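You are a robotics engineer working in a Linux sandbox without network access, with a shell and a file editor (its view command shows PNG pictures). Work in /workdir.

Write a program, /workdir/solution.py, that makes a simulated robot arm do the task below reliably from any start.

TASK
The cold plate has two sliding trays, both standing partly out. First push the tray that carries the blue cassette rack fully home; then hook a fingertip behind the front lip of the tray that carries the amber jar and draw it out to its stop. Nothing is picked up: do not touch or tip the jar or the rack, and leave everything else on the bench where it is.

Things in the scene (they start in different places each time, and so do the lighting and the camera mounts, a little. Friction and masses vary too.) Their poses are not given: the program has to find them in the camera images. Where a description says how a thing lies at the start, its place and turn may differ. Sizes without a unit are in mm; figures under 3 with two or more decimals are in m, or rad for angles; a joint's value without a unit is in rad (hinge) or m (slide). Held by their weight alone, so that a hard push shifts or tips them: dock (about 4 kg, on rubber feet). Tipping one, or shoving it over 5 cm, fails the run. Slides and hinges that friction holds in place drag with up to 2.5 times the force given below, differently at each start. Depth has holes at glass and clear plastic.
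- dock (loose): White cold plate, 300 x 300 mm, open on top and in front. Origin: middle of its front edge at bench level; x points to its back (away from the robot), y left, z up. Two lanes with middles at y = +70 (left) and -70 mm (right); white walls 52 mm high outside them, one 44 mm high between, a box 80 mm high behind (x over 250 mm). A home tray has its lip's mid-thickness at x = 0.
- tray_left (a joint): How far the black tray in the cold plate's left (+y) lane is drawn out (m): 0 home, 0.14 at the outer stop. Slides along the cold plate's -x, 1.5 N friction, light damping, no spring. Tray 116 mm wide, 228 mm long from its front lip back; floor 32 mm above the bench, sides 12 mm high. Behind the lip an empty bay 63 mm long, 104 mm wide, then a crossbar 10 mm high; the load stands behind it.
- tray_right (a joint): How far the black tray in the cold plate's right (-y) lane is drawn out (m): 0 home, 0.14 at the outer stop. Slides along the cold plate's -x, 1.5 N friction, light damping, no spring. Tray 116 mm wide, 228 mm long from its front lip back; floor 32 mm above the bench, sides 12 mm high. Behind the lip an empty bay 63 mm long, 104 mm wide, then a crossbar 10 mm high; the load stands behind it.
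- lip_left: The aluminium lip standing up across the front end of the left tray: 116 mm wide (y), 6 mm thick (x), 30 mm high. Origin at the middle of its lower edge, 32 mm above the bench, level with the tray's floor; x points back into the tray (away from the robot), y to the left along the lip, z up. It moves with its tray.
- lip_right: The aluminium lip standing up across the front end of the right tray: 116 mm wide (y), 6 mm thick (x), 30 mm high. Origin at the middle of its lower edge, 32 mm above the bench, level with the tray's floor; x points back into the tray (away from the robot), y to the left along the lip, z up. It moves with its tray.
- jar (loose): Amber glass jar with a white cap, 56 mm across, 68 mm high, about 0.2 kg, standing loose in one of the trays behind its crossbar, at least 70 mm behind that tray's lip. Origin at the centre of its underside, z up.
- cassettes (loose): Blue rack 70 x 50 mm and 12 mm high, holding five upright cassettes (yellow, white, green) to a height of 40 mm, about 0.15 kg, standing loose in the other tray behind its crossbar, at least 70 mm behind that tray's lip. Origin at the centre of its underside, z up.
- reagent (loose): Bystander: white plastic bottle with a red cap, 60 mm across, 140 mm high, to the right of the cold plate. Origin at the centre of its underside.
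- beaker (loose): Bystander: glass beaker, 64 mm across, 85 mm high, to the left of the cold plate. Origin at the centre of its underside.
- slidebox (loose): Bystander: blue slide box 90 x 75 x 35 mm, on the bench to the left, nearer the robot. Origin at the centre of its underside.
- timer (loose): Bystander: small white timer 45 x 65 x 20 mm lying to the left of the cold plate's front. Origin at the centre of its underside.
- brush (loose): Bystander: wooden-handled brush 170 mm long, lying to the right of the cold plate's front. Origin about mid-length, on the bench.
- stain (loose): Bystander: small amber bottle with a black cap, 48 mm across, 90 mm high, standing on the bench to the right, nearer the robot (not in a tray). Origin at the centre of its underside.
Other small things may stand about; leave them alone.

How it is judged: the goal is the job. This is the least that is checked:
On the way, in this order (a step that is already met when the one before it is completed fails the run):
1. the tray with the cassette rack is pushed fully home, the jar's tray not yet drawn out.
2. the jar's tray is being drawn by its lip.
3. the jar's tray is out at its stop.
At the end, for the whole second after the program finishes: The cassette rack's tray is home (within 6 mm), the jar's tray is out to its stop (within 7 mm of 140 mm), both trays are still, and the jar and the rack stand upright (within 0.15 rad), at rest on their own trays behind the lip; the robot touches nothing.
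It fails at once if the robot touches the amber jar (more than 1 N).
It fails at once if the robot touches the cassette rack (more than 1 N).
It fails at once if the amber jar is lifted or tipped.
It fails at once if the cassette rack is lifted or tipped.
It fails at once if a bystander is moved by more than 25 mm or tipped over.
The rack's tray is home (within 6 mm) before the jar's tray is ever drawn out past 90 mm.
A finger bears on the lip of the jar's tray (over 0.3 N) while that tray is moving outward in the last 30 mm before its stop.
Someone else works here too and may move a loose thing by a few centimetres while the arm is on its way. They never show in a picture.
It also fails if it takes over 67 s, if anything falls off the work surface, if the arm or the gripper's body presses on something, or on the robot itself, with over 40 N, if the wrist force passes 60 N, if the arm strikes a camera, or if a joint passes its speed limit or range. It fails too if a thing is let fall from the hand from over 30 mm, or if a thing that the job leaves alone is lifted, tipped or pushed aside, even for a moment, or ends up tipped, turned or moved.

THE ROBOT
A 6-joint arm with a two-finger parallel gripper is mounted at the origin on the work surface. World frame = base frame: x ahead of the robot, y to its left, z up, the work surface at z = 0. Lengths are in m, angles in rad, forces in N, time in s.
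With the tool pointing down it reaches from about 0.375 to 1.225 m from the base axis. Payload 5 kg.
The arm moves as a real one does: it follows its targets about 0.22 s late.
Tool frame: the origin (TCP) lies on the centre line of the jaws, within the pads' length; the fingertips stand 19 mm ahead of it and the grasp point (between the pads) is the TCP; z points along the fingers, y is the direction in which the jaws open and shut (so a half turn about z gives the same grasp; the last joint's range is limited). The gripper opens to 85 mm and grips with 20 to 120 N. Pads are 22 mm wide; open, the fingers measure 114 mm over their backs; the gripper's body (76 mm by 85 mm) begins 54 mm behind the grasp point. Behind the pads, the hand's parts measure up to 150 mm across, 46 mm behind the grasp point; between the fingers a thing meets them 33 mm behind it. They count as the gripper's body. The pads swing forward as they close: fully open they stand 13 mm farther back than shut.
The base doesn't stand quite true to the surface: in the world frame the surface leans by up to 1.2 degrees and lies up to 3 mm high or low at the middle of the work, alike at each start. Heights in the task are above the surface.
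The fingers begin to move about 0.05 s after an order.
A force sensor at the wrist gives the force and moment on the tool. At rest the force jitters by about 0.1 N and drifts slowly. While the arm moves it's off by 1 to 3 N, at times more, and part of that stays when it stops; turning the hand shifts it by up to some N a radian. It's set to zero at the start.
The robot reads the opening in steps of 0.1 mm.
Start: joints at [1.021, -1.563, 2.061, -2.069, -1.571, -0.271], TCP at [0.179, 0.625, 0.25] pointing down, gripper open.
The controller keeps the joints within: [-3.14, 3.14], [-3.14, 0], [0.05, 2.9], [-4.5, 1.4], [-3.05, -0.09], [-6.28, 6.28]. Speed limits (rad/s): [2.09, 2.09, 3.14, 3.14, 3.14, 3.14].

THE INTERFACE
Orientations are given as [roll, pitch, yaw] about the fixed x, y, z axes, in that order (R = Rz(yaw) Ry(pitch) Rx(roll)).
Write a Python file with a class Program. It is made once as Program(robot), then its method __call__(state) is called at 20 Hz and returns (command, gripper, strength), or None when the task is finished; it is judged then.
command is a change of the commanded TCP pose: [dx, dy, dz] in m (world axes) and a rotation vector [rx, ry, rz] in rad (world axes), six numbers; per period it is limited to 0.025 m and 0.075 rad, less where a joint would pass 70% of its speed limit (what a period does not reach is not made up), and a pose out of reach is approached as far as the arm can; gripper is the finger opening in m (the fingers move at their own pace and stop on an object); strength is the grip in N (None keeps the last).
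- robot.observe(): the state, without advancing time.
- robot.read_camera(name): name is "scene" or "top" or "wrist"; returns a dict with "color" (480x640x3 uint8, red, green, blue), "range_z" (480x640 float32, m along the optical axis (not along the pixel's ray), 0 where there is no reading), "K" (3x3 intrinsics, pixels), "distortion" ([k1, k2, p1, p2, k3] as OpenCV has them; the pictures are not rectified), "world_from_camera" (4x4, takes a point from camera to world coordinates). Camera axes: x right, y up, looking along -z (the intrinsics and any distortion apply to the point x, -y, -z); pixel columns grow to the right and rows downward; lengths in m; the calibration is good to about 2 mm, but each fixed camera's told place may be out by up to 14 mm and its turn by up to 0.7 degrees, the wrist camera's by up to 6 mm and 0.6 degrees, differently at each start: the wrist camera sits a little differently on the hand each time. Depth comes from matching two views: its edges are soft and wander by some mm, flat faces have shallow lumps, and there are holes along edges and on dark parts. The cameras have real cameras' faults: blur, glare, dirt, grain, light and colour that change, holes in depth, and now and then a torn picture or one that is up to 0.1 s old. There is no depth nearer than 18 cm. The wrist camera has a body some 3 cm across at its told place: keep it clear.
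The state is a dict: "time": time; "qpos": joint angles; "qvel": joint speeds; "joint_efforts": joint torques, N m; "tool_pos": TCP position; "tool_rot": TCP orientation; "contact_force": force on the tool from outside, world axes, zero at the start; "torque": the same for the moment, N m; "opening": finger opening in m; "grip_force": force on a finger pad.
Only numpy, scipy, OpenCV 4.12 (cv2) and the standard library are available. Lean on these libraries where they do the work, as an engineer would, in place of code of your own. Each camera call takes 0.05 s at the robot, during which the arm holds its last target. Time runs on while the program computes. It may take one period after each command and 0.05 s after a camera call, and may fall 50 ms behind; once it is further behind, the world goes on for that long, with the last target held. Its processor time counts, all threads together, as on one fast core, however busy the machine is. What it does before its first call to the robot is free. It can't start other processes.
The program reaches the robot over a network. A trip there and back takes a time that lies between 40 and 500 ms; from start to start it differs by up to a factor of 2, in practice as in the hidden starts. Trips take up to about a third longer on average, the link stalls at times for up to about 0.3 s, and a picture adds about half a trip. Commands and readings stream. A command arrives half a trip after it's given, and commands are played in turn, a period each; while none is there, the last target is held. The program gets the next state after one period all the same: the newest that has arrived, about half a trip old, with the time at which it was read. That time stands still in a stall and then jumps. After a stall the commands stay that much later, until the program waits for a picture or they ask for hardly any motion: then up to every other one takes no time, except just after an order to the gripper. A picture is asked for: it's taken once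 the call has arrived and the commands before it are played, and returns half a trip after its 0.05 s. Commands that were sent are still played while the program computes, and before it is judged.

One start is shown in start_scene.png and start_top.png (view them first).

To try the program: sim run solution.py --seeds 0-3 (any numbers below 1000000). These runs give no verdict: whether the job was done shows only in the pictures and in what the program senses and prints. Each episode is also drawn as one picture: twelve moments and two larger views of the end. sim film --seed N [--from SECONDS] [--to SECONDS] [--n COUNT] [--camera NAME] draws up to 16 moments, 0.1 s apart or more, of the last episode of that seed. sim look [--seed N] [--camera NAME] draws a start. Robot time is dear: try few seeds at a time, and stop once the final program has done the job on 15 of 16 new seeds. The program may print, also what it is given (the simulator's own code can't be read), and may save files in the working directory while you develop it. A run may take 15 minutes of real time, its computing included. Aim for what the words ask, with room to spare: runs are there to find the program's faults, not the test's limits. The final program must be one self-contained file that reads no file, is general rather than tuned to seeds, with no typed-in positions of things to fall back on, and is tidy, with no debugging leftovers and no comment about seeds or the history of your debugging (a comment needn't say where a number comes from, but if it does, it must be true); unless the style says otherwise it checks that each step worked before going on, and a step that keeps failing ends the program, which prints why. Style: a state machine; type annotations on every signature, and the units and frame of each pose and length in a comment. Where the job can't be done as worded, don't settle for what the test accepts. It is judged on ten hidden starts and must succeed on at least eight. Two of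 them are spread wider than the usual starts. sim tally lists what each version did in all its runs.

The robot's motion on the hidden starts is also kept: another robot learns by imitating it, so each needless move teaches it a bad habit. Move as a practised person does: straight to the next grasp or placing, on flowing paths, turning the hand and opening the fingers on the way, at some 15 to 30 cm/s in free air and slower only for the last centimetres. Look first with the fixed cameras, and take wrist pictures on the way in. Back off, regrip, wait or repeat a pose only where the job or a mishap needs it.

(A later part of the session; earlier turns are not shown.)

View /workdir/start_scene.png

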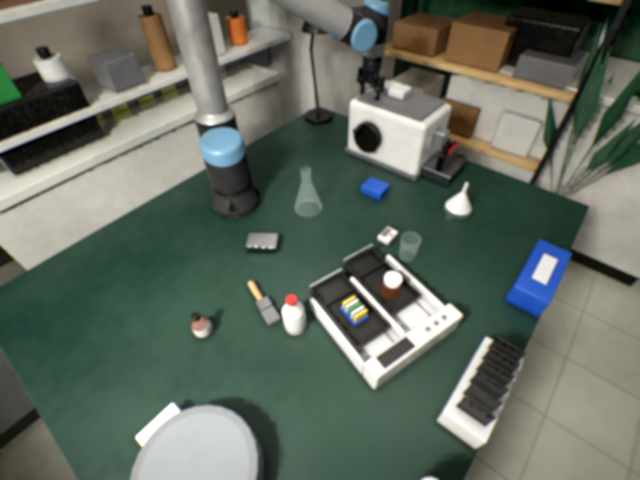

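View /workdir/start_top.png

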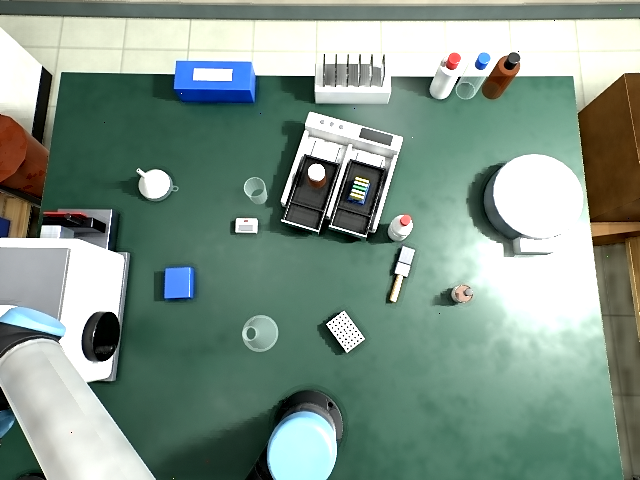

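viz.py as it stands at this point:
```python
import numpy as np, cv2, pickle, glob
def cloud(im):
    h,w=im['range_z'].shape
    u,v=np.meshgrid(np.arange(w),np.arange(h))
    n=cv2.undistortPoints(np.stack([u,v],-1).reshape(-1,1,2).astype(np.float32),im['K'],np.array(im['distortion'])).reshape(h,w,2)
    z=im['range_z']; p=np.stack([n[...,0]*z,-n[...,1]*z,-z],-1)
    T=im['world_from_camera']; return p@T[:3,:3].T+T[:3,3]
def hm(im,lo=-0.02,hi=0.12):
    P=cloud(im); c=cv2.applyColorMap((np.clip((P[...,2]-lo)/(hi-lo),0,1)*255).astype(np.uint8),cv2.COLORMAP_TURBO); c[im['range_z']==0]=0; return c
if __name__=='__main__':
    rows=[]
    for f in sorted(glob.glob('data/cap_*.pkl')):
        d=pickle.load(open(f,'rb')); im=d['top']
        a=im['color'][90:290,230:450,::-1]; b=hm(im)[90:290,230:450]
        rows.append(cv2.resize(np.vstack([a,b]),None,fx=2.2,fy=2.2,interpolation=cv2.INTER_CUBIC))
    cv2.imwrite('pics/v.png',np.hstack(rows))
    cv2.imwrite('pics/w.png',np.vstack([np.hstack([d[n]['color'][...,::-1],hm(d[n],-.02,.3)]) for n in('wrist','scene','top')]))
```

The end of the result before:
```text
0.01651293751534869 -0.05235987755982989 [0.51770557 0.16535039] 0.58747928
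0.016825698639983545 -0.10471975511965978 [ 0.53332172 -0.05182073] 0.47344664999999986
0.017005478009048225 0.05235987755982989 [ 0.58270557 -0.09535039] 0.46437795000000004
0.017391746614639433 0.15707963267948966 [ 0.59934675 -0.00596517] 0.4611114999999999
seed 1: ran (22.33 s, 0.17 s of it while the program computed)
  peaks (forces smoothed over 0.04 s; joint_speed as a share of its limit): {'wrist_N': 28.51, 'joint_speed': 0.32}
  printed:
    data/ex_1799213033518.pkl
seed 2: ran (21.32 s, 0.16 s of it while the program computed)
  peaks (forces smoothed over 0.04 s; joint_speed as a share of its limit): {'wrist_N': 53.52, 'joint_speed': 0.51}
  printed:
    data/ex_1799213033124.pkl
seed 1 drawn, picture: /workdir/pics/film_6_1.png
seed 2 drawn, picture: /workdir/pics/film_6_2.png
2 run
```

```bash
cd /workdir; cat > t2.py <<'E'
from viz import *
for k,f in enumerate(sorted(glob.glob('data/ex_*.pkl'))):
    log,pics,(a,o,c)=pickle.load(open(f,'rb'));d=np.array([np.cos(a),np.sin(a),0]);o=np.r_[o,0]
    print(f)
    for i,(st,p) in enumerate(log):
        if i>165 and (i%4==0 or abs(st['contact_force']@d)>5): print(i,'%.2f cmd %.1f act %.1f z %.1f'%(st['time'],(p-o)@d*1e3,(st['tool_pos']-o)@d*1e3,st['tool_pos'][2]*1e3),'%.1f'%(st['contact_force']@d),st['contact_force'].round(1),st['opening'])
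    cv2.imwrite('pics/v%d.png'%k,np.vstack([np.hstack([pics[i][1]['color'][...,::-1] for i in (2,4,5)]),np.hstack([hm(pics[i][1],-.01,.09) for i in (2,4,5)])]))
    for n,im,st,p in pics[1:]: print(im['world_from_camera'][:3,3].round(4),st['tool_pos'].round(4),p.round(4),st['time'])
E
python3 t2.py
```

View /workdir/pics/v0.png

View /workdir/pics/v1.png

View /workdir/pics/film_6_2.png

```text
data/ex_1799213033124.pkl
168 11.43 cmd -140.0 act -139.7 z 122.0 -1.1 [-1.1 -0.1  0.7] 0.0
172 11.63 cmd -139.0 act -139.7 z 100.4 -2.0 [-2.1 -0.5 -0.7] 0.0
176 11.83 cmd -134.9 act -139.9 z 82.2 -1.5 [-1.7 -1.8  0.1] 0.0
180 12.03 cmd -128.2 act -139.9 z 73.1 -1.7 [-1.9 -1.  -0.1] 0.0
184 12.22 cmd -119.5 act -138.4 z 71.3 -1.2 [-1.4 -1.4 -0.1] 0.0
188 12.43 cmd -109.3 act -134.0 z 71.0 -2.0 [-2.1 -0.9  0.2] 0.0
192 12.63 cmd -98.2 act -127.1 z 71.1 -2.0 [-2.1 -1.5  0.3] 0.0
196 12.83 cmd -86.8 act -118.3 z 71.0 -1.8 [-1.8  0.   0.5] 0.0
200 13.03 cmd -75.7 act -108.1 z 71.1 -2.0 [-2.1 -0.8  0.1] 0.0
204 13.22 cmd -65.5 act -97.5 z 71.1 -1.8 [-1.9 -1.  -0.3] 0.0
208 13.43 cmd -56.8 act -86.2 z 71.1 -1.9 [-2.  -1.1  0.1] 0.0
212 13.61 cmd -50.1 act -76.3 z 71.0 -6.5 [-6.8 -2.2  4.3] 0.0
213 13.68 cmd -48.8 act -72.4 z 71.0 -5.7 [-5.9 -1.8  4.3] 0.0
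214 13.73 cmd -47.7 act -69.8 z 71.0 -6.2 [-6.4 -1.7  4.3] 0.0
215 13.78 cmd -46.7 act -67.4 z 71.0 -6.0 [-6.3 -2.3  4.7] 0.0
216 13.83 cmd -46.0 act -64.9 z 71.1 -6.0 [-6.2 -2.4  4.6] 0.0
217 13.88 cmd -45.4 act -62.7 z 71.0 -6.4 [-6.6 -1.8  4.6] 0.0
218 13.93 cmd -45.1 act -60.9 z 71.0 -5.8 [-6.  -1.8  5. ] 0.0
219 13.97 cmd -45.0 act -58.7 z 71.1 -5.9 [-6.2 -2.   4.6] 0.0
220 14.03 cmd -44.5 act -56.5 z 71.0 -5.9 [-6.2 -2.7  4.2] 0.0
221 14.08 cmd -44.0 act -54.6 z 71.0 -5.6 [-5.8 -2.4  4.2] 0.0
222 14.12 cmd -43.5 act -53.5 z 71.0 -5.4 [-5.6 -2.2  4.4] 0.0
223 14.18 cmd -43.0 act -51.4 z 71.0 -5.8 [-6.  -2.3  4.4] 0.0
224 14.22 cmd -42.5 act -50.3 z 71.0 -6.0 [-6.3 -2.5  3.9] 0.0
225 14.28 cmd -42.0 act -49.0 z 71.0 -5.9 [-6.2 -2.4  3.8] 0.0
226 14.33 cmd -41.5 act -47.9 z 71.0 -5.6 [-5.8 -1.9  4. ] 0.0
227 14.37 cmd -41.0 act -47.3 z 71.0 -5.2 [-5.5 -2.6  3.9] 0.0
228 14.43 cmd -40.5 act -46.4 z 71.0 -5.3 [-5.6 -2.8  4.2] 0.0
229 14.47 cmd -40.0 act -45.9 z 71.0 -5.7 [-6.  -2.7  4.1] 0.0
230 14.52 cmd -39.5 act -45.5 z 71.0 -5.7 [-6.  -2.7  3.6] 0.0
231 14.57 cmd -39.0 act -44.9 z 71.0 -6.0 [-6.3 -2.5  4.2] 0.0
232 14.62 cmd -38.5 act -44.4 z 71.0 -5.8 [-6.1 -2.3  3.8] 0.0
233 14.68 cmd -38.0 act -43.9 z 71.0 -5.6 [-5.9 -2.6  4.1] 0.0
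234 14.73 cmd -37.5 act -43.4 z 71.0 -5.8 [-6.1 -2.6  4.2] 0.0
235 14.78 cmd -37.0 act -42.9 z 71.0 -5.9 [-6.2 -2.5  3.8] 0.0
236 14.83 cmd -36.5 act -42.4 z 71.0 -5.9 [-6.2 -2.6  3.9] 0.0
237 14.88 cmd -36.0 act -41.9 z 71.0 -5.8 [-6.1 -2.7  3.6] 0.0
238 14.93 cmd -35.5 act -41.5 z 71.0 -6.2 [-6.5 -2.6  3.9] 0.0
239 14.98 cmd -35.0 act -40.9 z 71.0 -6.1 [-6.4 -2.9  4.1] 0.0
240 15.03 cmd -34.5 act -40.4 z 71.0 -5.8 [-6.1 -3.   3.8] 0.0
241 15.07 cmd -34.0 act -40.0 z 71.0 -5.7 [-6.1 -2.8  4. ] 0.0
242 15.12 cmd -33.5 act -39.5 z 71.0 -5.8 [-6.1 -2.5  4.3] 0.0
243 15.18 cmd -33.0 act -39.0 z 71.0 -6.2 [-6.4 -2.2  3.5] 0.0
244 15.23 cmd -32.5 act -38.4 z 71.0 -5.8 [-6.1 -2.8  4. ] 0.0
245 15.28 cmd -32.0 act -38.0 z 71.0 -6.0 [-6.3 -2.5  3.5] 0.0
246 15.32 cmd -31.5 act -37.5 z 71.0 -5.9 [-6.2 -2.5  4.3] 0.0
247 15.38 cmd -31.0 act -37.0 z 71.0 -6.0 [-6.3 -2.4  4. ] 0.0
248 15.42 cmd -30.5 act -36.6 z 71.0 -5.5 [-5.8 -2.9  3.9] 0.0
249 15.47 cmd -30.0 act -36.0 z 71.0 -6.0 [-6.4 -3.1  4.3] 0.0
250 15.53 cmd -29.5 act -35.5 z 71.0 -5.7 [-6.  -2.9  3.6] 0.0
251 15.57 cmd -29.0 act -35.0 z 71.0 -6.0 [-6.3 -2.6  4.2] 0.0
252 15.63 cmd -28.5 act -34.4 z 71.0 -5.9 [-6.2 -2.6  4.1] 0.0
253 15.68 cmd -28.0 act -33.9 z 71.0 -5.5 [-5.8 -2.6  4.2] 0.0
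254 15.73 cmd -27.5 act -33.4 z 71.0 -5.5 [-5.9 -2.8  4.5] 0.0
255 15.78 cmd -27.0 act -32.9 z 71.0 -5.7 [-6.  -2.5  4. ] 0.0
256 15.82 cmd -26.5 act -32.6 z 71.0 -13.5 [-13.8  -2.3  10.4] 0.0
257 15.88 cmd -26.5 act -32.4 z 70.8 -23.9 [-24.2  -1.5  21.8] 0.0
258 15.93 cmd -26.5 act -32.3 z 70.7 -30.9 [-31.2  -1.2  29.3] 0.0
259 15.97 cmd -26.5 act -32.2 z 70.6 -37.9 [-38.2  -1.2  36. ] 0.0
260 16.03 cmd -26.5 act -31.8 z 70.6 -38.2 [-38.2   1.7  38.7] 0.0
261 16.07 cmd -26.5 act -31.3 z 70.6 -37.3 [-37.1   3.5  36.5] 0.0
262 16.12 cmd -26.5 act -30.9 z 70.6 -37.5 [-37.2   4.1  35.8] 0.0
263 16.18 cmd -26.5 act -30.4 z 70.6 -38.4 [-38.    5.4  37.3] 0.0
264 16.23 cmd -26.5 act -29.8 z 70.6 -37.7 [-37.2   6.1  38. ] 0.0
265 16.27 cmd -26.5 act -29.4 z 70.6 -38.1 [-37.7   6.6  37.9] 0.0
266 16.33 cmd -26.5 act -28.9 z 70.6 -37.4 [-36.8   7.6  37.9] 0.0
267 16.38 cmd -26.5 act -28.6 z 70.6 -37.2 [-36.6   7.3  36.6] 0.0
268 16.42 cmd -26.5 act -28.4 z 70.6 -37.5 [-36.9   7.5  37.3] 0.0
269 16.48 cmd -26.5 act -28.2 z 70.6 -37.6 [-37.    7.6  37.3] 0.0
270 16.51 cmd -26.5 act -28.2 z 70.6 -37.5 [-36.9   7.6  37.4] 0.0
271 16.58 cmd -26.5 act -28.1 z 70.6 -37.7 [-37.1   7.7  37.5] 0.0
272 16.63 cmd -26.5 act -28.1 z 70.6 -38.0 [-37.3   8.   37.6] 0.0
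273 16.68 cmd -26.5 act -28.0 z 70.6 -38.0 [-37.4   7.7  37.2] 0.0
274 16.73 cmd -26.5 act -28.0 z 70.6 -37.7 [-37.1   7.7  37.5] 0.0
275 16.77 cmd -26.5 act -28.1 z 70.6 -37.8 [-37.2   7.8  37.4] 0.0
276 16.79 cmd -26.5 act -28.0 z 70.6 -37.7 [-37.1   7.7  37.4] 0.0
277 16.79 cmd -26.6 act -28.0 z 70.6 -37.7 [-37.1   7.7  37.4] 0.0
278 16.79 cmd -27.1 act -28.0 z 70.6 -37.7 [-37.1   7.7  37.4] 0.0
279 16.98 cmd -27.7 act -28.0 z 70.6 -38.1 [-37.4   7.9  37.5] 0.0
280 17.03 cmd -28.6 act -28.0 z 70.6 -37.9 [-37.3   7.6  37.2] 0.0
281 17.08 cmd -29.6 act -28.0 z 70.6 -38.1 [-37.5   8.   37.7] 0.0
282 17.13 cmd -30.8 act -28.0 z 70.6 -37.9 [-37.3   7.7  37.6] 0.0
283 17.18 cmd -32.1 act -28.0 z 70.6 -38.2 [-37.6   7.7  37.6] 0.0
284 17.22 cmd -33.5 act -28.0 z 70.5 -38.0 [-37.4   7.8  37.8] 0.0
285 17.28 cmd -35.0 act -28.0 z 70.6 -38.0 [-37.4   7.6  37.6] 0.0
286 17.33 cmd -36.5 act -28.1 z 70.6 -37.2 [-36.6   7.9  36.7] 0.0
287 17.38 cmd -38.0 act -28.1 z 70.6 -34.5 [-33.9   7.6  34.2] 0.0
288 17.43 cmd -39.5 act -28.2 z 70.6 -29.2 [-28.6   6.6  29.1] 0.0
289 17.48 cmd -40.9 act -28.3 z 70.7 -20.5 [-20.    5.7  20.1] 0.0
290 17.53 cmd -42.2 act -28.6 z 70.8 -8.4 [-8.2  2.8  6.5] -0.0
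292 17.62 cmd -44.4 act -29.3 z 71.0 -1.5 [-1.6 -1.2  0.6] -0.0
296 17.83 cmd -46.5 act -34.3 z 71.0 -1.6 [-1.6 -0.4  0.1] 0.0
300 18.02 cmd -44.8 act -39.7 z 71.0 -2.0 [-2.2 -1.5  0.5] 0.0
304 18.22 cmd -40.7 act -44.1 z 71.0 -1.4 [-1.5 -0.8  0.2] 0.0
308 18.43 cmd -35.8 act -46.0 z 72.3 -2.0 [-2.  -0.3  0.1] 0.0
312 18.62 cmd -31.7 act -44.2 z 83.8 -1.9 [-2.  -0.6 -0.3] 0.0
316 18.83 cmd -30.0 act -39.8 z 107.5 -0.4 [-0.4 -0.3 -1. ] 0.0
320 18.97 cmd -30.0 act -36.5 z 125.2 -1.6 [-1.6 -0.  -0.8] 0.0
324 19.23 cmd -30.0 act -31.4 z 154.9 -1.8 [-2.  -2.1  0.9] 0.0
[ 0.568  -0.0531  0.3992] [ 0.492  -0.044   0.2751] [ 0.4935 -0.0476  0.275 ] 4.0
[ 0.5748 -0.0737  0.3987] [ 0.4936 -0.0476  0.275 ] [ 0.4935 -0.0476  0.275 ] 5.0167
[ 0.5373 -0.0176  0.3381] [0.4513 0.0154 0.2069] [0.4501 0.0173 0.205 ] 6.5083
[ 0.5313 -0.0088  0.3287] [0.4501 0.0173 0.205 ] [0.4501 0.0173 0.205 ] 7.5083
[ 0.5794 -0.1244  0.2688] [ 0.4983 -0.0984  0.145 ] [ 0.4983 -0.0984  0.145 ] 9.525
[ 0.5847 -0.0747  0.2885] [ 0.5035 -0.0487  0.165 ] [ 0.5035 -0.0487  0.165 ] 19.8833
data/ex_1799213033518.pkl
167 10.66 cmd -140.0 act -139.7 z 116.2 -6.2 [-6.2 -0.2  0.4] 0.0
168 10.70 cmd -140.0 act -139.7 z 111.8 -5.8 [-5.8 -0.3  1. ] 0.0
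169 10.75 cmd -140.0 act -139.8 z 106.5 -5.5 [-5.5  0.7 -0.7] 0.0
170 10.81 cmd -139.9 act -139.8 z 100.4 -6.6 [-6.5  1.  -0.3] 0.0
171 10.86 cmd -139.6 act -139.8 z 95.4 -6.3 [-6.3  0.8  0.5] 0.0
172 10.90 cmd -139.0 act -139.8 z 91.3 -5.5 [-5.5  0.7  0.8] 0.0
173 10.96 cmd -138.3 act -139.9 z 86.1 -5.6 [-5.5  0.6  1.5] 0.0
174 11.01 cmd -137.3 act -139.9 z 82.2 -6.1 [-6.1 -0.1 -0.3] 0.0
175 11.06 cmd -136.2 act -139.9 z 78.9 -6.8 [-6.8  0.2  0.3] 0.0
176 11.11 cmd -134.9 act -140.0 z 76.2 -5.9 [-5.9  0.1  0.2] 0.0
177 11.16 cmd -133.5 act -140.0 z 74.3 -5.5 [-5.5  0.  -0.9] 0.0
178 11.21 cmd -131.9 act -140.0 z 73.1 -5.7 [-5.7  0.1  0.4] 0.0
179 11.25 cmd -130.1 act -139.8 z 72.4 -5.4 [-5.3  0.3  0.2] 0.0
180 11.30 cmd -128.2 act -139.5 z 71.8 -5.9 [-5.9  0.4 -0.1] 0.0
181 11.36 cmd -126.2 act -139.0 z 71.5 -5.4 [-5.4  0.4  0.2] 0.0
182 11.40 cmd -124.1 act -138.4 z 71.3 -5.3 [-5.4  0.1 -0.3] 0.0
183 11.45 cmd -121.8 act -137.6 z 71.2 -5.6 [-5.6 -0.1 -0.2] 0.0
184 11.51 cmd -119.5 act -136.5 z 71.1 -5.4 [-5.4 -0.3 -0.4] 0.0
185 11.56 cmd -117.0 act -135.3 z 71.1 -5.7 [-5.7 -0.1  0.1] 0.0
186 11.61 cmd -114.5 act -134.0 z 71.1 -6.3 [-6.3  0.2 -0.1] 0.0
187 11.66 cmd -111.9 act -132.5 z 71.0 -5.9 [-6.  -0.4  0.1] 0.0
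188 11.71 cmd -109.3 act -130.8 z 71.0 -5.7 [-5.8 -0.4 -0.2] 0.0
189 11.76 cmd -106.6 act -129.0 z 71.0 -5.2 [-5.2 -0.1  0.3] 0.0
190 11.81 cmd -103.8 act -127.2 z 71.0 -5.8 [-5.8  0.5 -0.1] 0.0
191 11.86 cmd -101.0 act -125.1 z 71.0 -6.3 [-6.3  0.3  0.7] 0.0
192 11.91 cmd -98.2 act -122.9 z 71.0 -6.1 [-6.   0.5  0.9] 0.0
193 11.96 cmd -95.3 act -120.7 z 71.0 -5.1 [-5.1 -0.2  0.5] 0.0
195 12.06 cmd -89.7 act -115.9 z 71.0 -5.4 [-5.4  0.4  0. ] 0.0
196 12.11 cmd -86.8 act -113.4 z 71.0 -5.4 [-5.4  0.4 -0.8] 0.0
197 12.16 cmd -84.0 act -110.8 z 71.0 -5.5 [-5.5  0.6 -0.3] 0.0
198 12.21 cmd -81.2 act -108.1 z 71.0 -5.6 [-5.6  0.6  0.8] 0.0
199 12.26 cmd -78.4 act -105.4 z 71.0 -5.7 [-5.6  1.3  0.1] 0.0
200 12.31 cmd -75.7 act -102.6 z 71.0 -5.3 [-5.3  0.2 -0.1] 0.0
201 12.36 cmd -73.1 act -99.9 z 71.0 -5.4 [-5.4  0.2 -0.1] 0.0
202 12.40 cmd -70.5 act -97.5 z 71.0 -5.3 [-5.3 -0.4  0.8] 0.0
203 12.46 cmd -68.0 act -94.2 z 71.0 -5.8 [-5.8  0.4  0.5] 0.0
204 12.51 cmd -65.5 act -91.4 z 71.0 -6.3 [-6.3  0.5  1.4] 0.0
205 12.56 cmd -63.2 act -88.6 z 71.1 -5.1 [-5.1  0.2  0.4] 0.0
206 12.61 cmd -60.9 act -85.8 z 71.0 -5.6 [-5.6  0.5  0.2] 0.0
207 12.66 cmd -58.8 act -83.0 z 71.1 -5.7 [-5.7 -0.   0.7] 0.0
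208 12.70 cmd -56.8 act -80.7 z 71.0 -6.0 [-6.   0.   1.4] 0.0
209 12.74 cmd -54.9 act -78.4 z 71.0 -6.2 [-6.2 -0.6  0.9] 0.0
210 12.81 cmd -53.1 act -74.9 z 71.0 -5.7 [-5.7  0.4  0. ] 0.0
211 12.85 cmd -51.5 act -72.7 z 71.0 -5.3 [-5.3  0.4  0.1] 0.0
212 12.91 cmd -50.1 act -69.7 z 71.0 -4.8 [-4.8  0.3  0.1] 0.0
213 12.96 cmd -48.8 act -67.2 z 71.0 -5.2 [-5.2  0.6  0.8] 0.0
214 13.00 cmd -47.7 act -65.2 z 71.0 -5.5 [-5.6 -0.6  0.9] 0.0
215 13.06 cmd -46.7 act -62.7 z 71.0 -9.8 [-9.7  0.5  3.5] 0.0
216 13.11 cmd -46.0 act -60.6 z 71.0 -9.1 [-9.1  1.2  3.9] 0.0
217 13.16 cmd -45.4 act -58.5 z 71.0 -9.3 [-9.3  0.5  3.5] 0.0
218 13.20 cmd -45.1 act -56.8 z 71.0 -9.1 [-9.1  0.2  4. ] 0.0
219 13.25 cmd -45.0 act -55.0 z 71.0 -8.2 [-8.2  1.   3.6] 0.0
220 13.30 cmd -44.5 act -53.3 z 71.0 -8.4 [-8.4  1.   3.6] 0.0
221 13.36 cmd -44.0 act -51.5 z 71.0 -8.5 [-8.5  0.5  3.3] 0.0
222 13.40 cmd -43.5 act -50.4 z 71.0 -8.6 [-8.6  0.2  3.1] 0.0
223 13.46 cmd -43.0 act -49.0 z 71.0 -8.6 [-8.6  0.1  3.3] 0.0
224 13.51 cmd -42.5 act -48.0 z 71.0 -8.8 [-8.8  0.6  3.4] 0.0
225 13.56 cmd -42.0 act -47.1 z 71.0 -8.5 [-8.5  0.4  3.4] 0.0
226 13.61 cmd -41.5 act -46.5 z 71.0 -8.2 [-8.2  0.2  2.9] 0.0
227 13.66 cmd -41.0 act -45.9 z 71.0 -8.4 [-8.3  0.4  3. ] 0.0
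228 13.71 cmd -40.5 act -45.4 z 71.0 -8.7 [-8.7  0.4  2.8] 0.0
229 13.76 cmd -40.0 act -45.0 z 71.0 -8.6 [-8.6  0.5  3.1] -0.0
230 13.81 cmd -39.5 act -44.5 z 71.0 -8.3 [-8.3  0.2  2.7] -0.0
231 13.86 cmd -39.0 act -44.0 z 70.9 -8.4 [-8.4  0.7  2.5] 0.0
232 13.91 cmd -38.5 act -43.5 z 71.0 -8.4 [-8.4  0.3  2.9] 0.0
233 13.96 cmd -38.0 act -43.0 z 71.0 -8.8 [-8.8  0.8  2.9] 0.0
234 14.01 cmd -37.5 act -42.5 z 71.0 -8.4 [-8.4  0.3  2.9] -0.0
235 14.06 cmd -37.0 act -42.0 z 71.0 -8.5 [-8.5  0.4  3. ] -0.0
236 14.10 cmd -36.5 act -41.6 z 71.0 -8.8 [-8.8  0.7  3.1] -0.0
237 14.16 cmd -36.0 act -41.0 z 71.0 -8.4 [-8.4  0.8  3.3] -0.0
238 14.21 cmd -35.5 act -40.5 z 71.0 -8.7 [-8.7  0.4  3.5] -0.0
239 14.24 cmd -35.0 act -40.2 z 71.0 -8.7 [-8.7  0.6  3.4] -0.0
240 14.31 cmd -34.5 act -39.6 z 71.0 -8.5 [-8.5  0.5  3.2] -0.0
241 14.35 cmd -34.0 act -39.1 z 71.0 -8.7 [-8.7  0.4  3.3] -0.0
242 14.40 cmd -33.5 act -38.6 z 71.0 -8.7 [-8.7  0.6  3.2] -0.0
243 14.46 cmd -33.0 act -38.0 z 71.0 -8.9 [-8.8  1.   2.7] -0.0
244 14.51 cmd -32.5 act -37.5 z 71.0 -8.8 [-8.7  1.   2.8] -0.0
245 14.56 cmd -32.0 act -37.1 z 70.9 -8.8 [-8.8  0.9  2.8] -0.0
246 14.61 cmd -31.5 act -36.5 z 71.0 -8.7 [-8.6  0.7  3.2] -0.0
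247 14.66 cmd -31.0 act -36.0 z 71.0 -8.5 [-8.5  0.6  3. ] -0.0
248 14.71 cmd -30.5 act -35.5 z 71.0 -8.6 [-8.6  0.7  3. ] -0.0
249 14.76 cmd -30.0 act -35.0 z 71.0 -8.4 [-8.3  0.9  3. ] -0.0
250 14.81 cmd -29.5 act -34.5 z 71.0 -8.5 [-8.5  0.4  2.8] -0.0
251 14.86 cmd -29.0 act -34.0 z 71.0 -8.5 [-8.5  0.5  3.5] -0.0
252 14.91 cmd -28.5 act -33.5 z 71.0 -8.6 [-8.6  0.5  3.3] -0.0
253 14.95 cmd -28.0 act -33.1 z 71.0 -8.8 [-8.8  0.3  2.7] -0.0
254 15.01 cmd -27.5 act -32.5 z 71.0 -8.6 [-8.6  0.1  3.3] -0.0
255 15.06 cmd -27.0 act -32.0 z 71.0 -8.4 [-8.4  0.7  3.1] -0.0
256 15.10 cmd -26.5 act -31.6 z 71.0 -8.6 [-8.6 -0.   3.1] -0.0
257 15.15 cmd -26.0 act -31.1 z 71.0 -8.8 [-8.8  0.1  2.9] -0.0
258 15.20 cmd -25.5 act -30.6 z 71.0 -8.7 [-8.7  0.1  2.7] -0.0
259 15.26 cmd -25.0 act -30.0 z 71.0 -8.6 [-8.5  0.7  2.6] -0.0
260 15.30 cmd -24.5 act -29.6 z 71.0 -9.0 [-9.   0.8  2.7] -0.0
261 15.34 cmd -24.0 act -29.1 z 71.0 -8.5 [-8.5  0.3  2.6] -0.0
262 15.41 cmd -23.5 act -28.5 z 71.0 -8.4 [-8.4  0.3  3. ] -0.0
263 15.46 cmd -23.0 act -28.0 z 71.0 -8.7 [-8.7  0.4  3.1] -0.0
264 15.51 cmd -22.5 act -27.5 z 71.0 -8.5 [-8.5  0.9  3.3] -0.0
265 15.56 cmd -22.0 act -27.0 z 71.0 -8.6 [-8.6  0.3  2.9] -0.0
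266 15.61 cmd -21.5 act -26.5 z 71.0 -8.7 [-8.7  0.5  2.7] -0.0
267 15.66 cmd -21.0 act -26.0 z 71.0 -8.8 [-8.8  0.8  3. ] -0.0
268 15.70 cmd -20.5 act -25.6 z 71.0 -8.7 [-8.7  0.   2.5] -0.0
269 15.76 cmd -20.0 act -25.0 z 71.0 -8.7 [-8.7  0.8  2.6] -0.0
270 15.80 cmd -19.5 act -24.6 z 71.0 -8.5 [-8.5  0.6  2.6] -0.0
271 15.86 cmd -19.0 act -24.0 z 71.0 -9.0 [-9.   0.6  2.8] -0.0
272 15.90 cmd -18.5 act -23.6 z 71.0 -8.6 [-8.6  0.5  2.8] -0.0
273 15.96 cmd -18.0 act -23.0 z 71.0 -8.9 [-8.9  0.4  3.4] -0.0
274 16.00 cmd -17.5 act -22.6 z 71.0 -8.5 [-8.5  0.1  2.9] -0.0
275 16.05 cmd -17.0 act -22.1 z 71.0 -8.8 [-8.8  0.4  2.7] -0.0
276 16.11 cmd -16.5 act -21.5 z 71.0 -9.1 [-9.1 -0.1  2.9] -0.0
277 16.16 cmd -16.0 act -21.0 z 71.0 -8.8 [-8.8  0.8  3. ] -0.0
278 16.19 cmd -15.5 act -20.7 z 71.0 -8.8 [-8.8  0.4  3. ] -0.0
279 16.25 cmd -15.0 act -20.1 z 71.0 -8.8 [-8.8  0.6  2.9] -0.0
280 16.30 cmd -14.5 act -19.6 z 71.0 -8.7 [-8.7  0.9  3.1] -0.0
281 16.36 cmd -14.0 act -19.0 z 71.0 -8.8 [-8.8  0.6  3. ] -0.0
282 16.41 cmd -13.5 act -18.5 z 71.0 -8.7 [-8.7  0.5  3.1] -0.0
283 16.46 cmd -13.0 act -18.0 z 71.0 -8.8 [-8.7  0.5  2.8] -0.0
284 16.51 cmd -12.5 act -17.5 z 71.0 -8.9 [-8.9  0.3  2.8] -0.0
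285 16.56 cmd -12.0 act -17.0 z 71.0 -8.7 [-8.7  0.5  2.5] -0.0
286 16.60 cmd -11.5 act -16.6 z 71.0 -8.7 [-8.7  0.6  2.8] -0.0
287 16.66 cmd -11.0 act -16.1 z 71.0 -8.8 [-8.7  0.5  3. ] -0.0
288 16.71 cmd -10.5 act -15.5 z 71.0 -8.7 [-8.7  0.6  2.9] -0.0
289 16.76 cmd -10.0 act -15.0 z 71.0 -8.8 [-8.8  0.6  3. ] -0.0
290 16.81 cmd -9.5 act -14.5 z 71.0 -8.8 [-8.8  0.9  3.1] -0.0
291 16.86 cmd -9.0 act -14.0 z 71.0 -8.6 [-8.5  0.6  2.7] -0.0
292 16.90 cmd -8.5 act -13.6 z 71.0 -8.3 [-8.3  0.5  3. ] -0.0
293 16.96 cmd -8.0 act -13.0 z 71.0 -8.4 [-8.4  0.4  3.5] -0.0
294 17.01 cmd -7.5 act -12.6 z 70.9 -15.8 [-15.8   0.6   9. ] 0.0
295 17.06 cmd -7.5 act -12.5 z 70.8 -24.2 [-24.2   0.1  18. ] 0.0
296 17.11 cmd -7.5 act -12.3 z 70.7 -27.8 [-27.8   1.   20.2] 0.0
297 17.16 cmd -7.5 act -11.9 z 70.7 -26.0 [-25.9   3.1  19.8] 0.0
298 17.20 cmd -7.5 act -11.5 z 70.8 -25.9 [-25.7   3.8  18.6] 0.0
299 17.25 cmd -7.5 act -11.0 z 70.8 -25.9 [-25.7   4.5  18.6] 0.0
300 17.30 cmd -7.5 act -10.5 z 70.8 -25.9 [-25.7   4.9  18.4] 0.0
301 17.36 cmd -7.5 act -9.9 z 70.8 -25.5 [-25.3   4.9  18.1] 0.0
302 17.40 cmd -7.5 act -9.5 z 70.8 -25.3 [-25.    5.1  17.9] 0.0
303 17.45 cmd -7.5 act -9.1 z 70.8 -25.2 [-25.    5.6  18.1] -0.0
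304 17.50 cmd -7.5 act -8.9 z 70.8 -25.1 [-24.9   5.6  17.8] -0.0
305 17.55 cmd -7.5 act -8.8 z 70.8 -25.3 [-25.    5.6  17.9] -0.0
306 17.60 cmd -7.5 act -8.7 z 70.7 -25.4 [-25.2   5.5  18.3] -0.0
307 17.65 cmd -7.5 act -8.6 z 70.8 -25.6 [-25.3   5.5  18.1] -0.0
308 17.71 cmd -7.5 act -8.6 z 70.8 -25.5 [-25.3   5.6  18.1] -0.0
309 17.76 cmd -7.5 act -8.6 z 70.8 -25.5 [-25.2   5.6  18.2] -0.0
310 17.81 cmd -7.5 act -8.6 z 70.8 -25.5 [-25.3   5.6  18.4] -0.0
311 17.85 cmd -7.5 act -8.5 z 70.8 -25.4 [-25.1   5.6  18.3] -0.0
312 17.91 cmd -7.5 act -8.5 z 70.8 -25.5 [-25.2   5.6  18.4] -0.0
313 17.96 cmd -7.5 act -8.5 z 70.8 -25.7 [-25.4   5.7  18. ] -0.0
314 18.00 cmd -7.5 act -8.5 z 70.8 -25.6 [-25.3   5.7  18.5] -0.0
315 18.06 cmd -7.6 act -8.5 z 70.8 -25.5 [-25.2   5.6  18.4] -0.0
316 18.10 cmd -8.1 act -8.5 z 70.8 -25.5 [-25.2   5.6  18.4] -0.0
317 18.16 cmd -8.7 act -8.5 z 70.7 -25.7 [-25.5   5.4  18.3] -0.0
318 18.20 cmd -9.6 act -8.6 z 70.8 -25.7 [-25.4   5.6  18.4] -0.0
319 18.26 cmd -10.6 act -8.5 z 70.7 -25.5 [-25.3   5.6  18.3] -0.0
320 18.31 cmd -11.8 act -8.5 z 70.8 -25.6 [-25.4   5.4  18.4] -0.0
321 18.34 cmd -13.1 act -8.5 z 70.8 -25.5 [-25.3   5.8  18.4] -0.0
322 18.40 cmd -14.5 act -8.6 z 70.7 -25.1 [-24.9   5.6  17.9] -0.0
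323 18.45 cmd -16.0 act -8.6 z 70.8 -24.2 [-23.9   5.9  16.9] -0.0
324 18.51 cmd -17.5 act -8.7 z 70.8 -19.7 [-19.4   5.8  12.7] -0.0
325 18.56 cmd -19.0 act -8.9 z 70.8 -12.3 [-12.1   4.3   4.2] -0.0
326 18.61 cmd -20.5 act -9.1 z 70.9 -5.6 [-5.5  0.6 -0.3] -0.0
327 18.66 cmd -21.9 act -9.5 z 71.0 -5.3 [-5.3  0.1 -0. ] 0.0
328 18.71 cmd -23.2 act -10.3 z 71.0 -5.4 [-5.4 -0.5  0. ] 0.0
329 18.75 cmd -24.4 act -11.1 z 71.0 -5.5 [-5.5 -0.   0.6] 0.0
330 18.80 cmd -25.4 act -12.2 z 71.0 -5.4 [-5.3  0.2  0.1] 0.0
331 18.86 cmd -26.3 act -13.7 z 71.0 -5.5 [-5.5  0.2  0.5] 0.0
332 18.90 cmd -26.9 act -14.8 z 71.0 -5.3 [-5.3 -0.2  0.6] 0.0
333 18.94 cmd -27.4 act -16.0 z 71.0 -5.4 [-5.4 -0.1  0.1] 0.0
334 19.01 cmd -27.5 act -17.9 z 71.0 -5.6 [-5.6  0.1  0.1] 0.0
335 19.05 cmd -27.5 act -19.1 z 71.0 -5.5 [-5.5  0.4 -0.2] 0.0
336 19.10 cmd -27.6 act -20.4 z 71.0 -5.5 [-5.4  0.4 -0.2] 0.0
337 19.15 cmd -27.7 act -21.8 z 71.0 -5.5 [-5.5 -0.5 -0.8] 0.0
338 19.21 cmd -27.8 act -23.2 z 71.0 -5.7 [-5.7 -0.1  0.1] 0.0
339 19.26 cmd -27.9 act -24.3 z 71.0 -5.2 [-5.2 -0.4 -0.2] 0.0
340 19.31 cmd -28.0 act -25.2 z 71.0 -5.1 [-5.1 -0.2 -0. ] 0.0
341 19.36 cmd -28.2 act -26.0 z 71.0 -5.5 [-5.5  0.2 -0.3] 0.0
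342 19.41 cmd -28.4 act -26.5 z 71.1 -5.2 [-5.2  0.2 -0.2] 0.0
343 19.46 cmd -28.6 act -26.9 z 71.4 -5.1 [-5.1  0.2 -0.3] 0.0
344 19.51 cmd -28.7 act -27.2 z 72.3 -5.3 [-5.2  0.8 -0.4] 0.0
345 19.56 cmd -28.9 act -27.4 z 73.9 -5.3 [-5.3  0.4 -1. ] 0.0
346 19.60 cmd -29.1 act -27.5 z 75.9 -5.8 [-5.8  0.2  0. ] 0.0
347 19.65 cmd -29.3 act -27.7 z 79.1 -6.3 [-6.3  0.2 -0.3] 0.0
348 19.71 cmd -29.5 act -27.8 z 83.9 -6.3 [-6.3 -0.6  0.1] 0.0
351 19.85 cmd -29.8 act -28.0 z 99.2 -5.7 [-5.7  0.3 -0.7] 0.0
352 19.90 cmd -29.9 act -28.1 z 105.5 -5.9 [-5.9  0.8 -0.4] 0.0
353 19.96 cmd -30.0 act -28.3 z 113.2 -5.5 [-5.5  0.7  0.3] 0.0
354 20.00 cmd -30.0 act -28.4 z 118.7 -6.1 [-6.1  0.   0.2] 0.0
355 20.06 cmd -30.0 act -28.5 z 126.5 -7.5 [-7.5  0.7  0.7] 0.0
356 20.11 cmd -30.0 act -28.7 z 133.0 -6.4 [-6.4  0.6 -0.3] 0.0
357 20.16 cmd -30.0 act -28.9 z 139.2 -6.4 [-6.4  0.8  1.4] 0.0
358 20.21 cmd -30.0 act -29.0 z 144.9 -5.9 [-5.9  1.4  0.9] 0.0
359 20.24 cmd -30.0 act -29.1 z 148.4 -5.4 [-5.3  1.   0.7] 0.0
360 20.31 cmd -30.0 act -29.3 z 154.4 -5.7 [-5.8 -0.4 -0.1] 0.0
361 20.35 cmd -30.0 act -29.4 z 157.4 -5.1 [-5.1 -0.3  0.4] 0.0
362 20.41 cmd -30.0 act -29.6 z 160.5 -5.8 [-5.8  0.1  0. ] 0.0
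364 20.51 cmd -30.0 act -29.8 z 163.3 -5.0 [-5.   0.3  0.3] 0.0
[0.5534 0.1605 0.3991] [0.4758 0.1706 0.2751] [0.4778 0.1674 0.275 ] 3.8167
[0.5602 0.1456 0.3987] [0.4778 0.1675 0.275 ] [0.4778 0.1674 0.275 ] 4.675
[0.5196 0.2002 0.3376] [0.4327 0.2277 0.2075] [0.431 0.23  0.205] 6.0583
[0.5134 0.2082 0.3287] [0.431 0.23  0.205] [0.431 0.23  0.205] 6.925
[0.5675 0.0953 0.2687] [0.4851 0.117  0.145 ] [0.4851 0.117  0.145 ] 8.8083
[0.5702 0.1452 0.2886] [0.4878 0.1669 0.165 ] [0.4877 0.1669 0.165 ] 20.925
```

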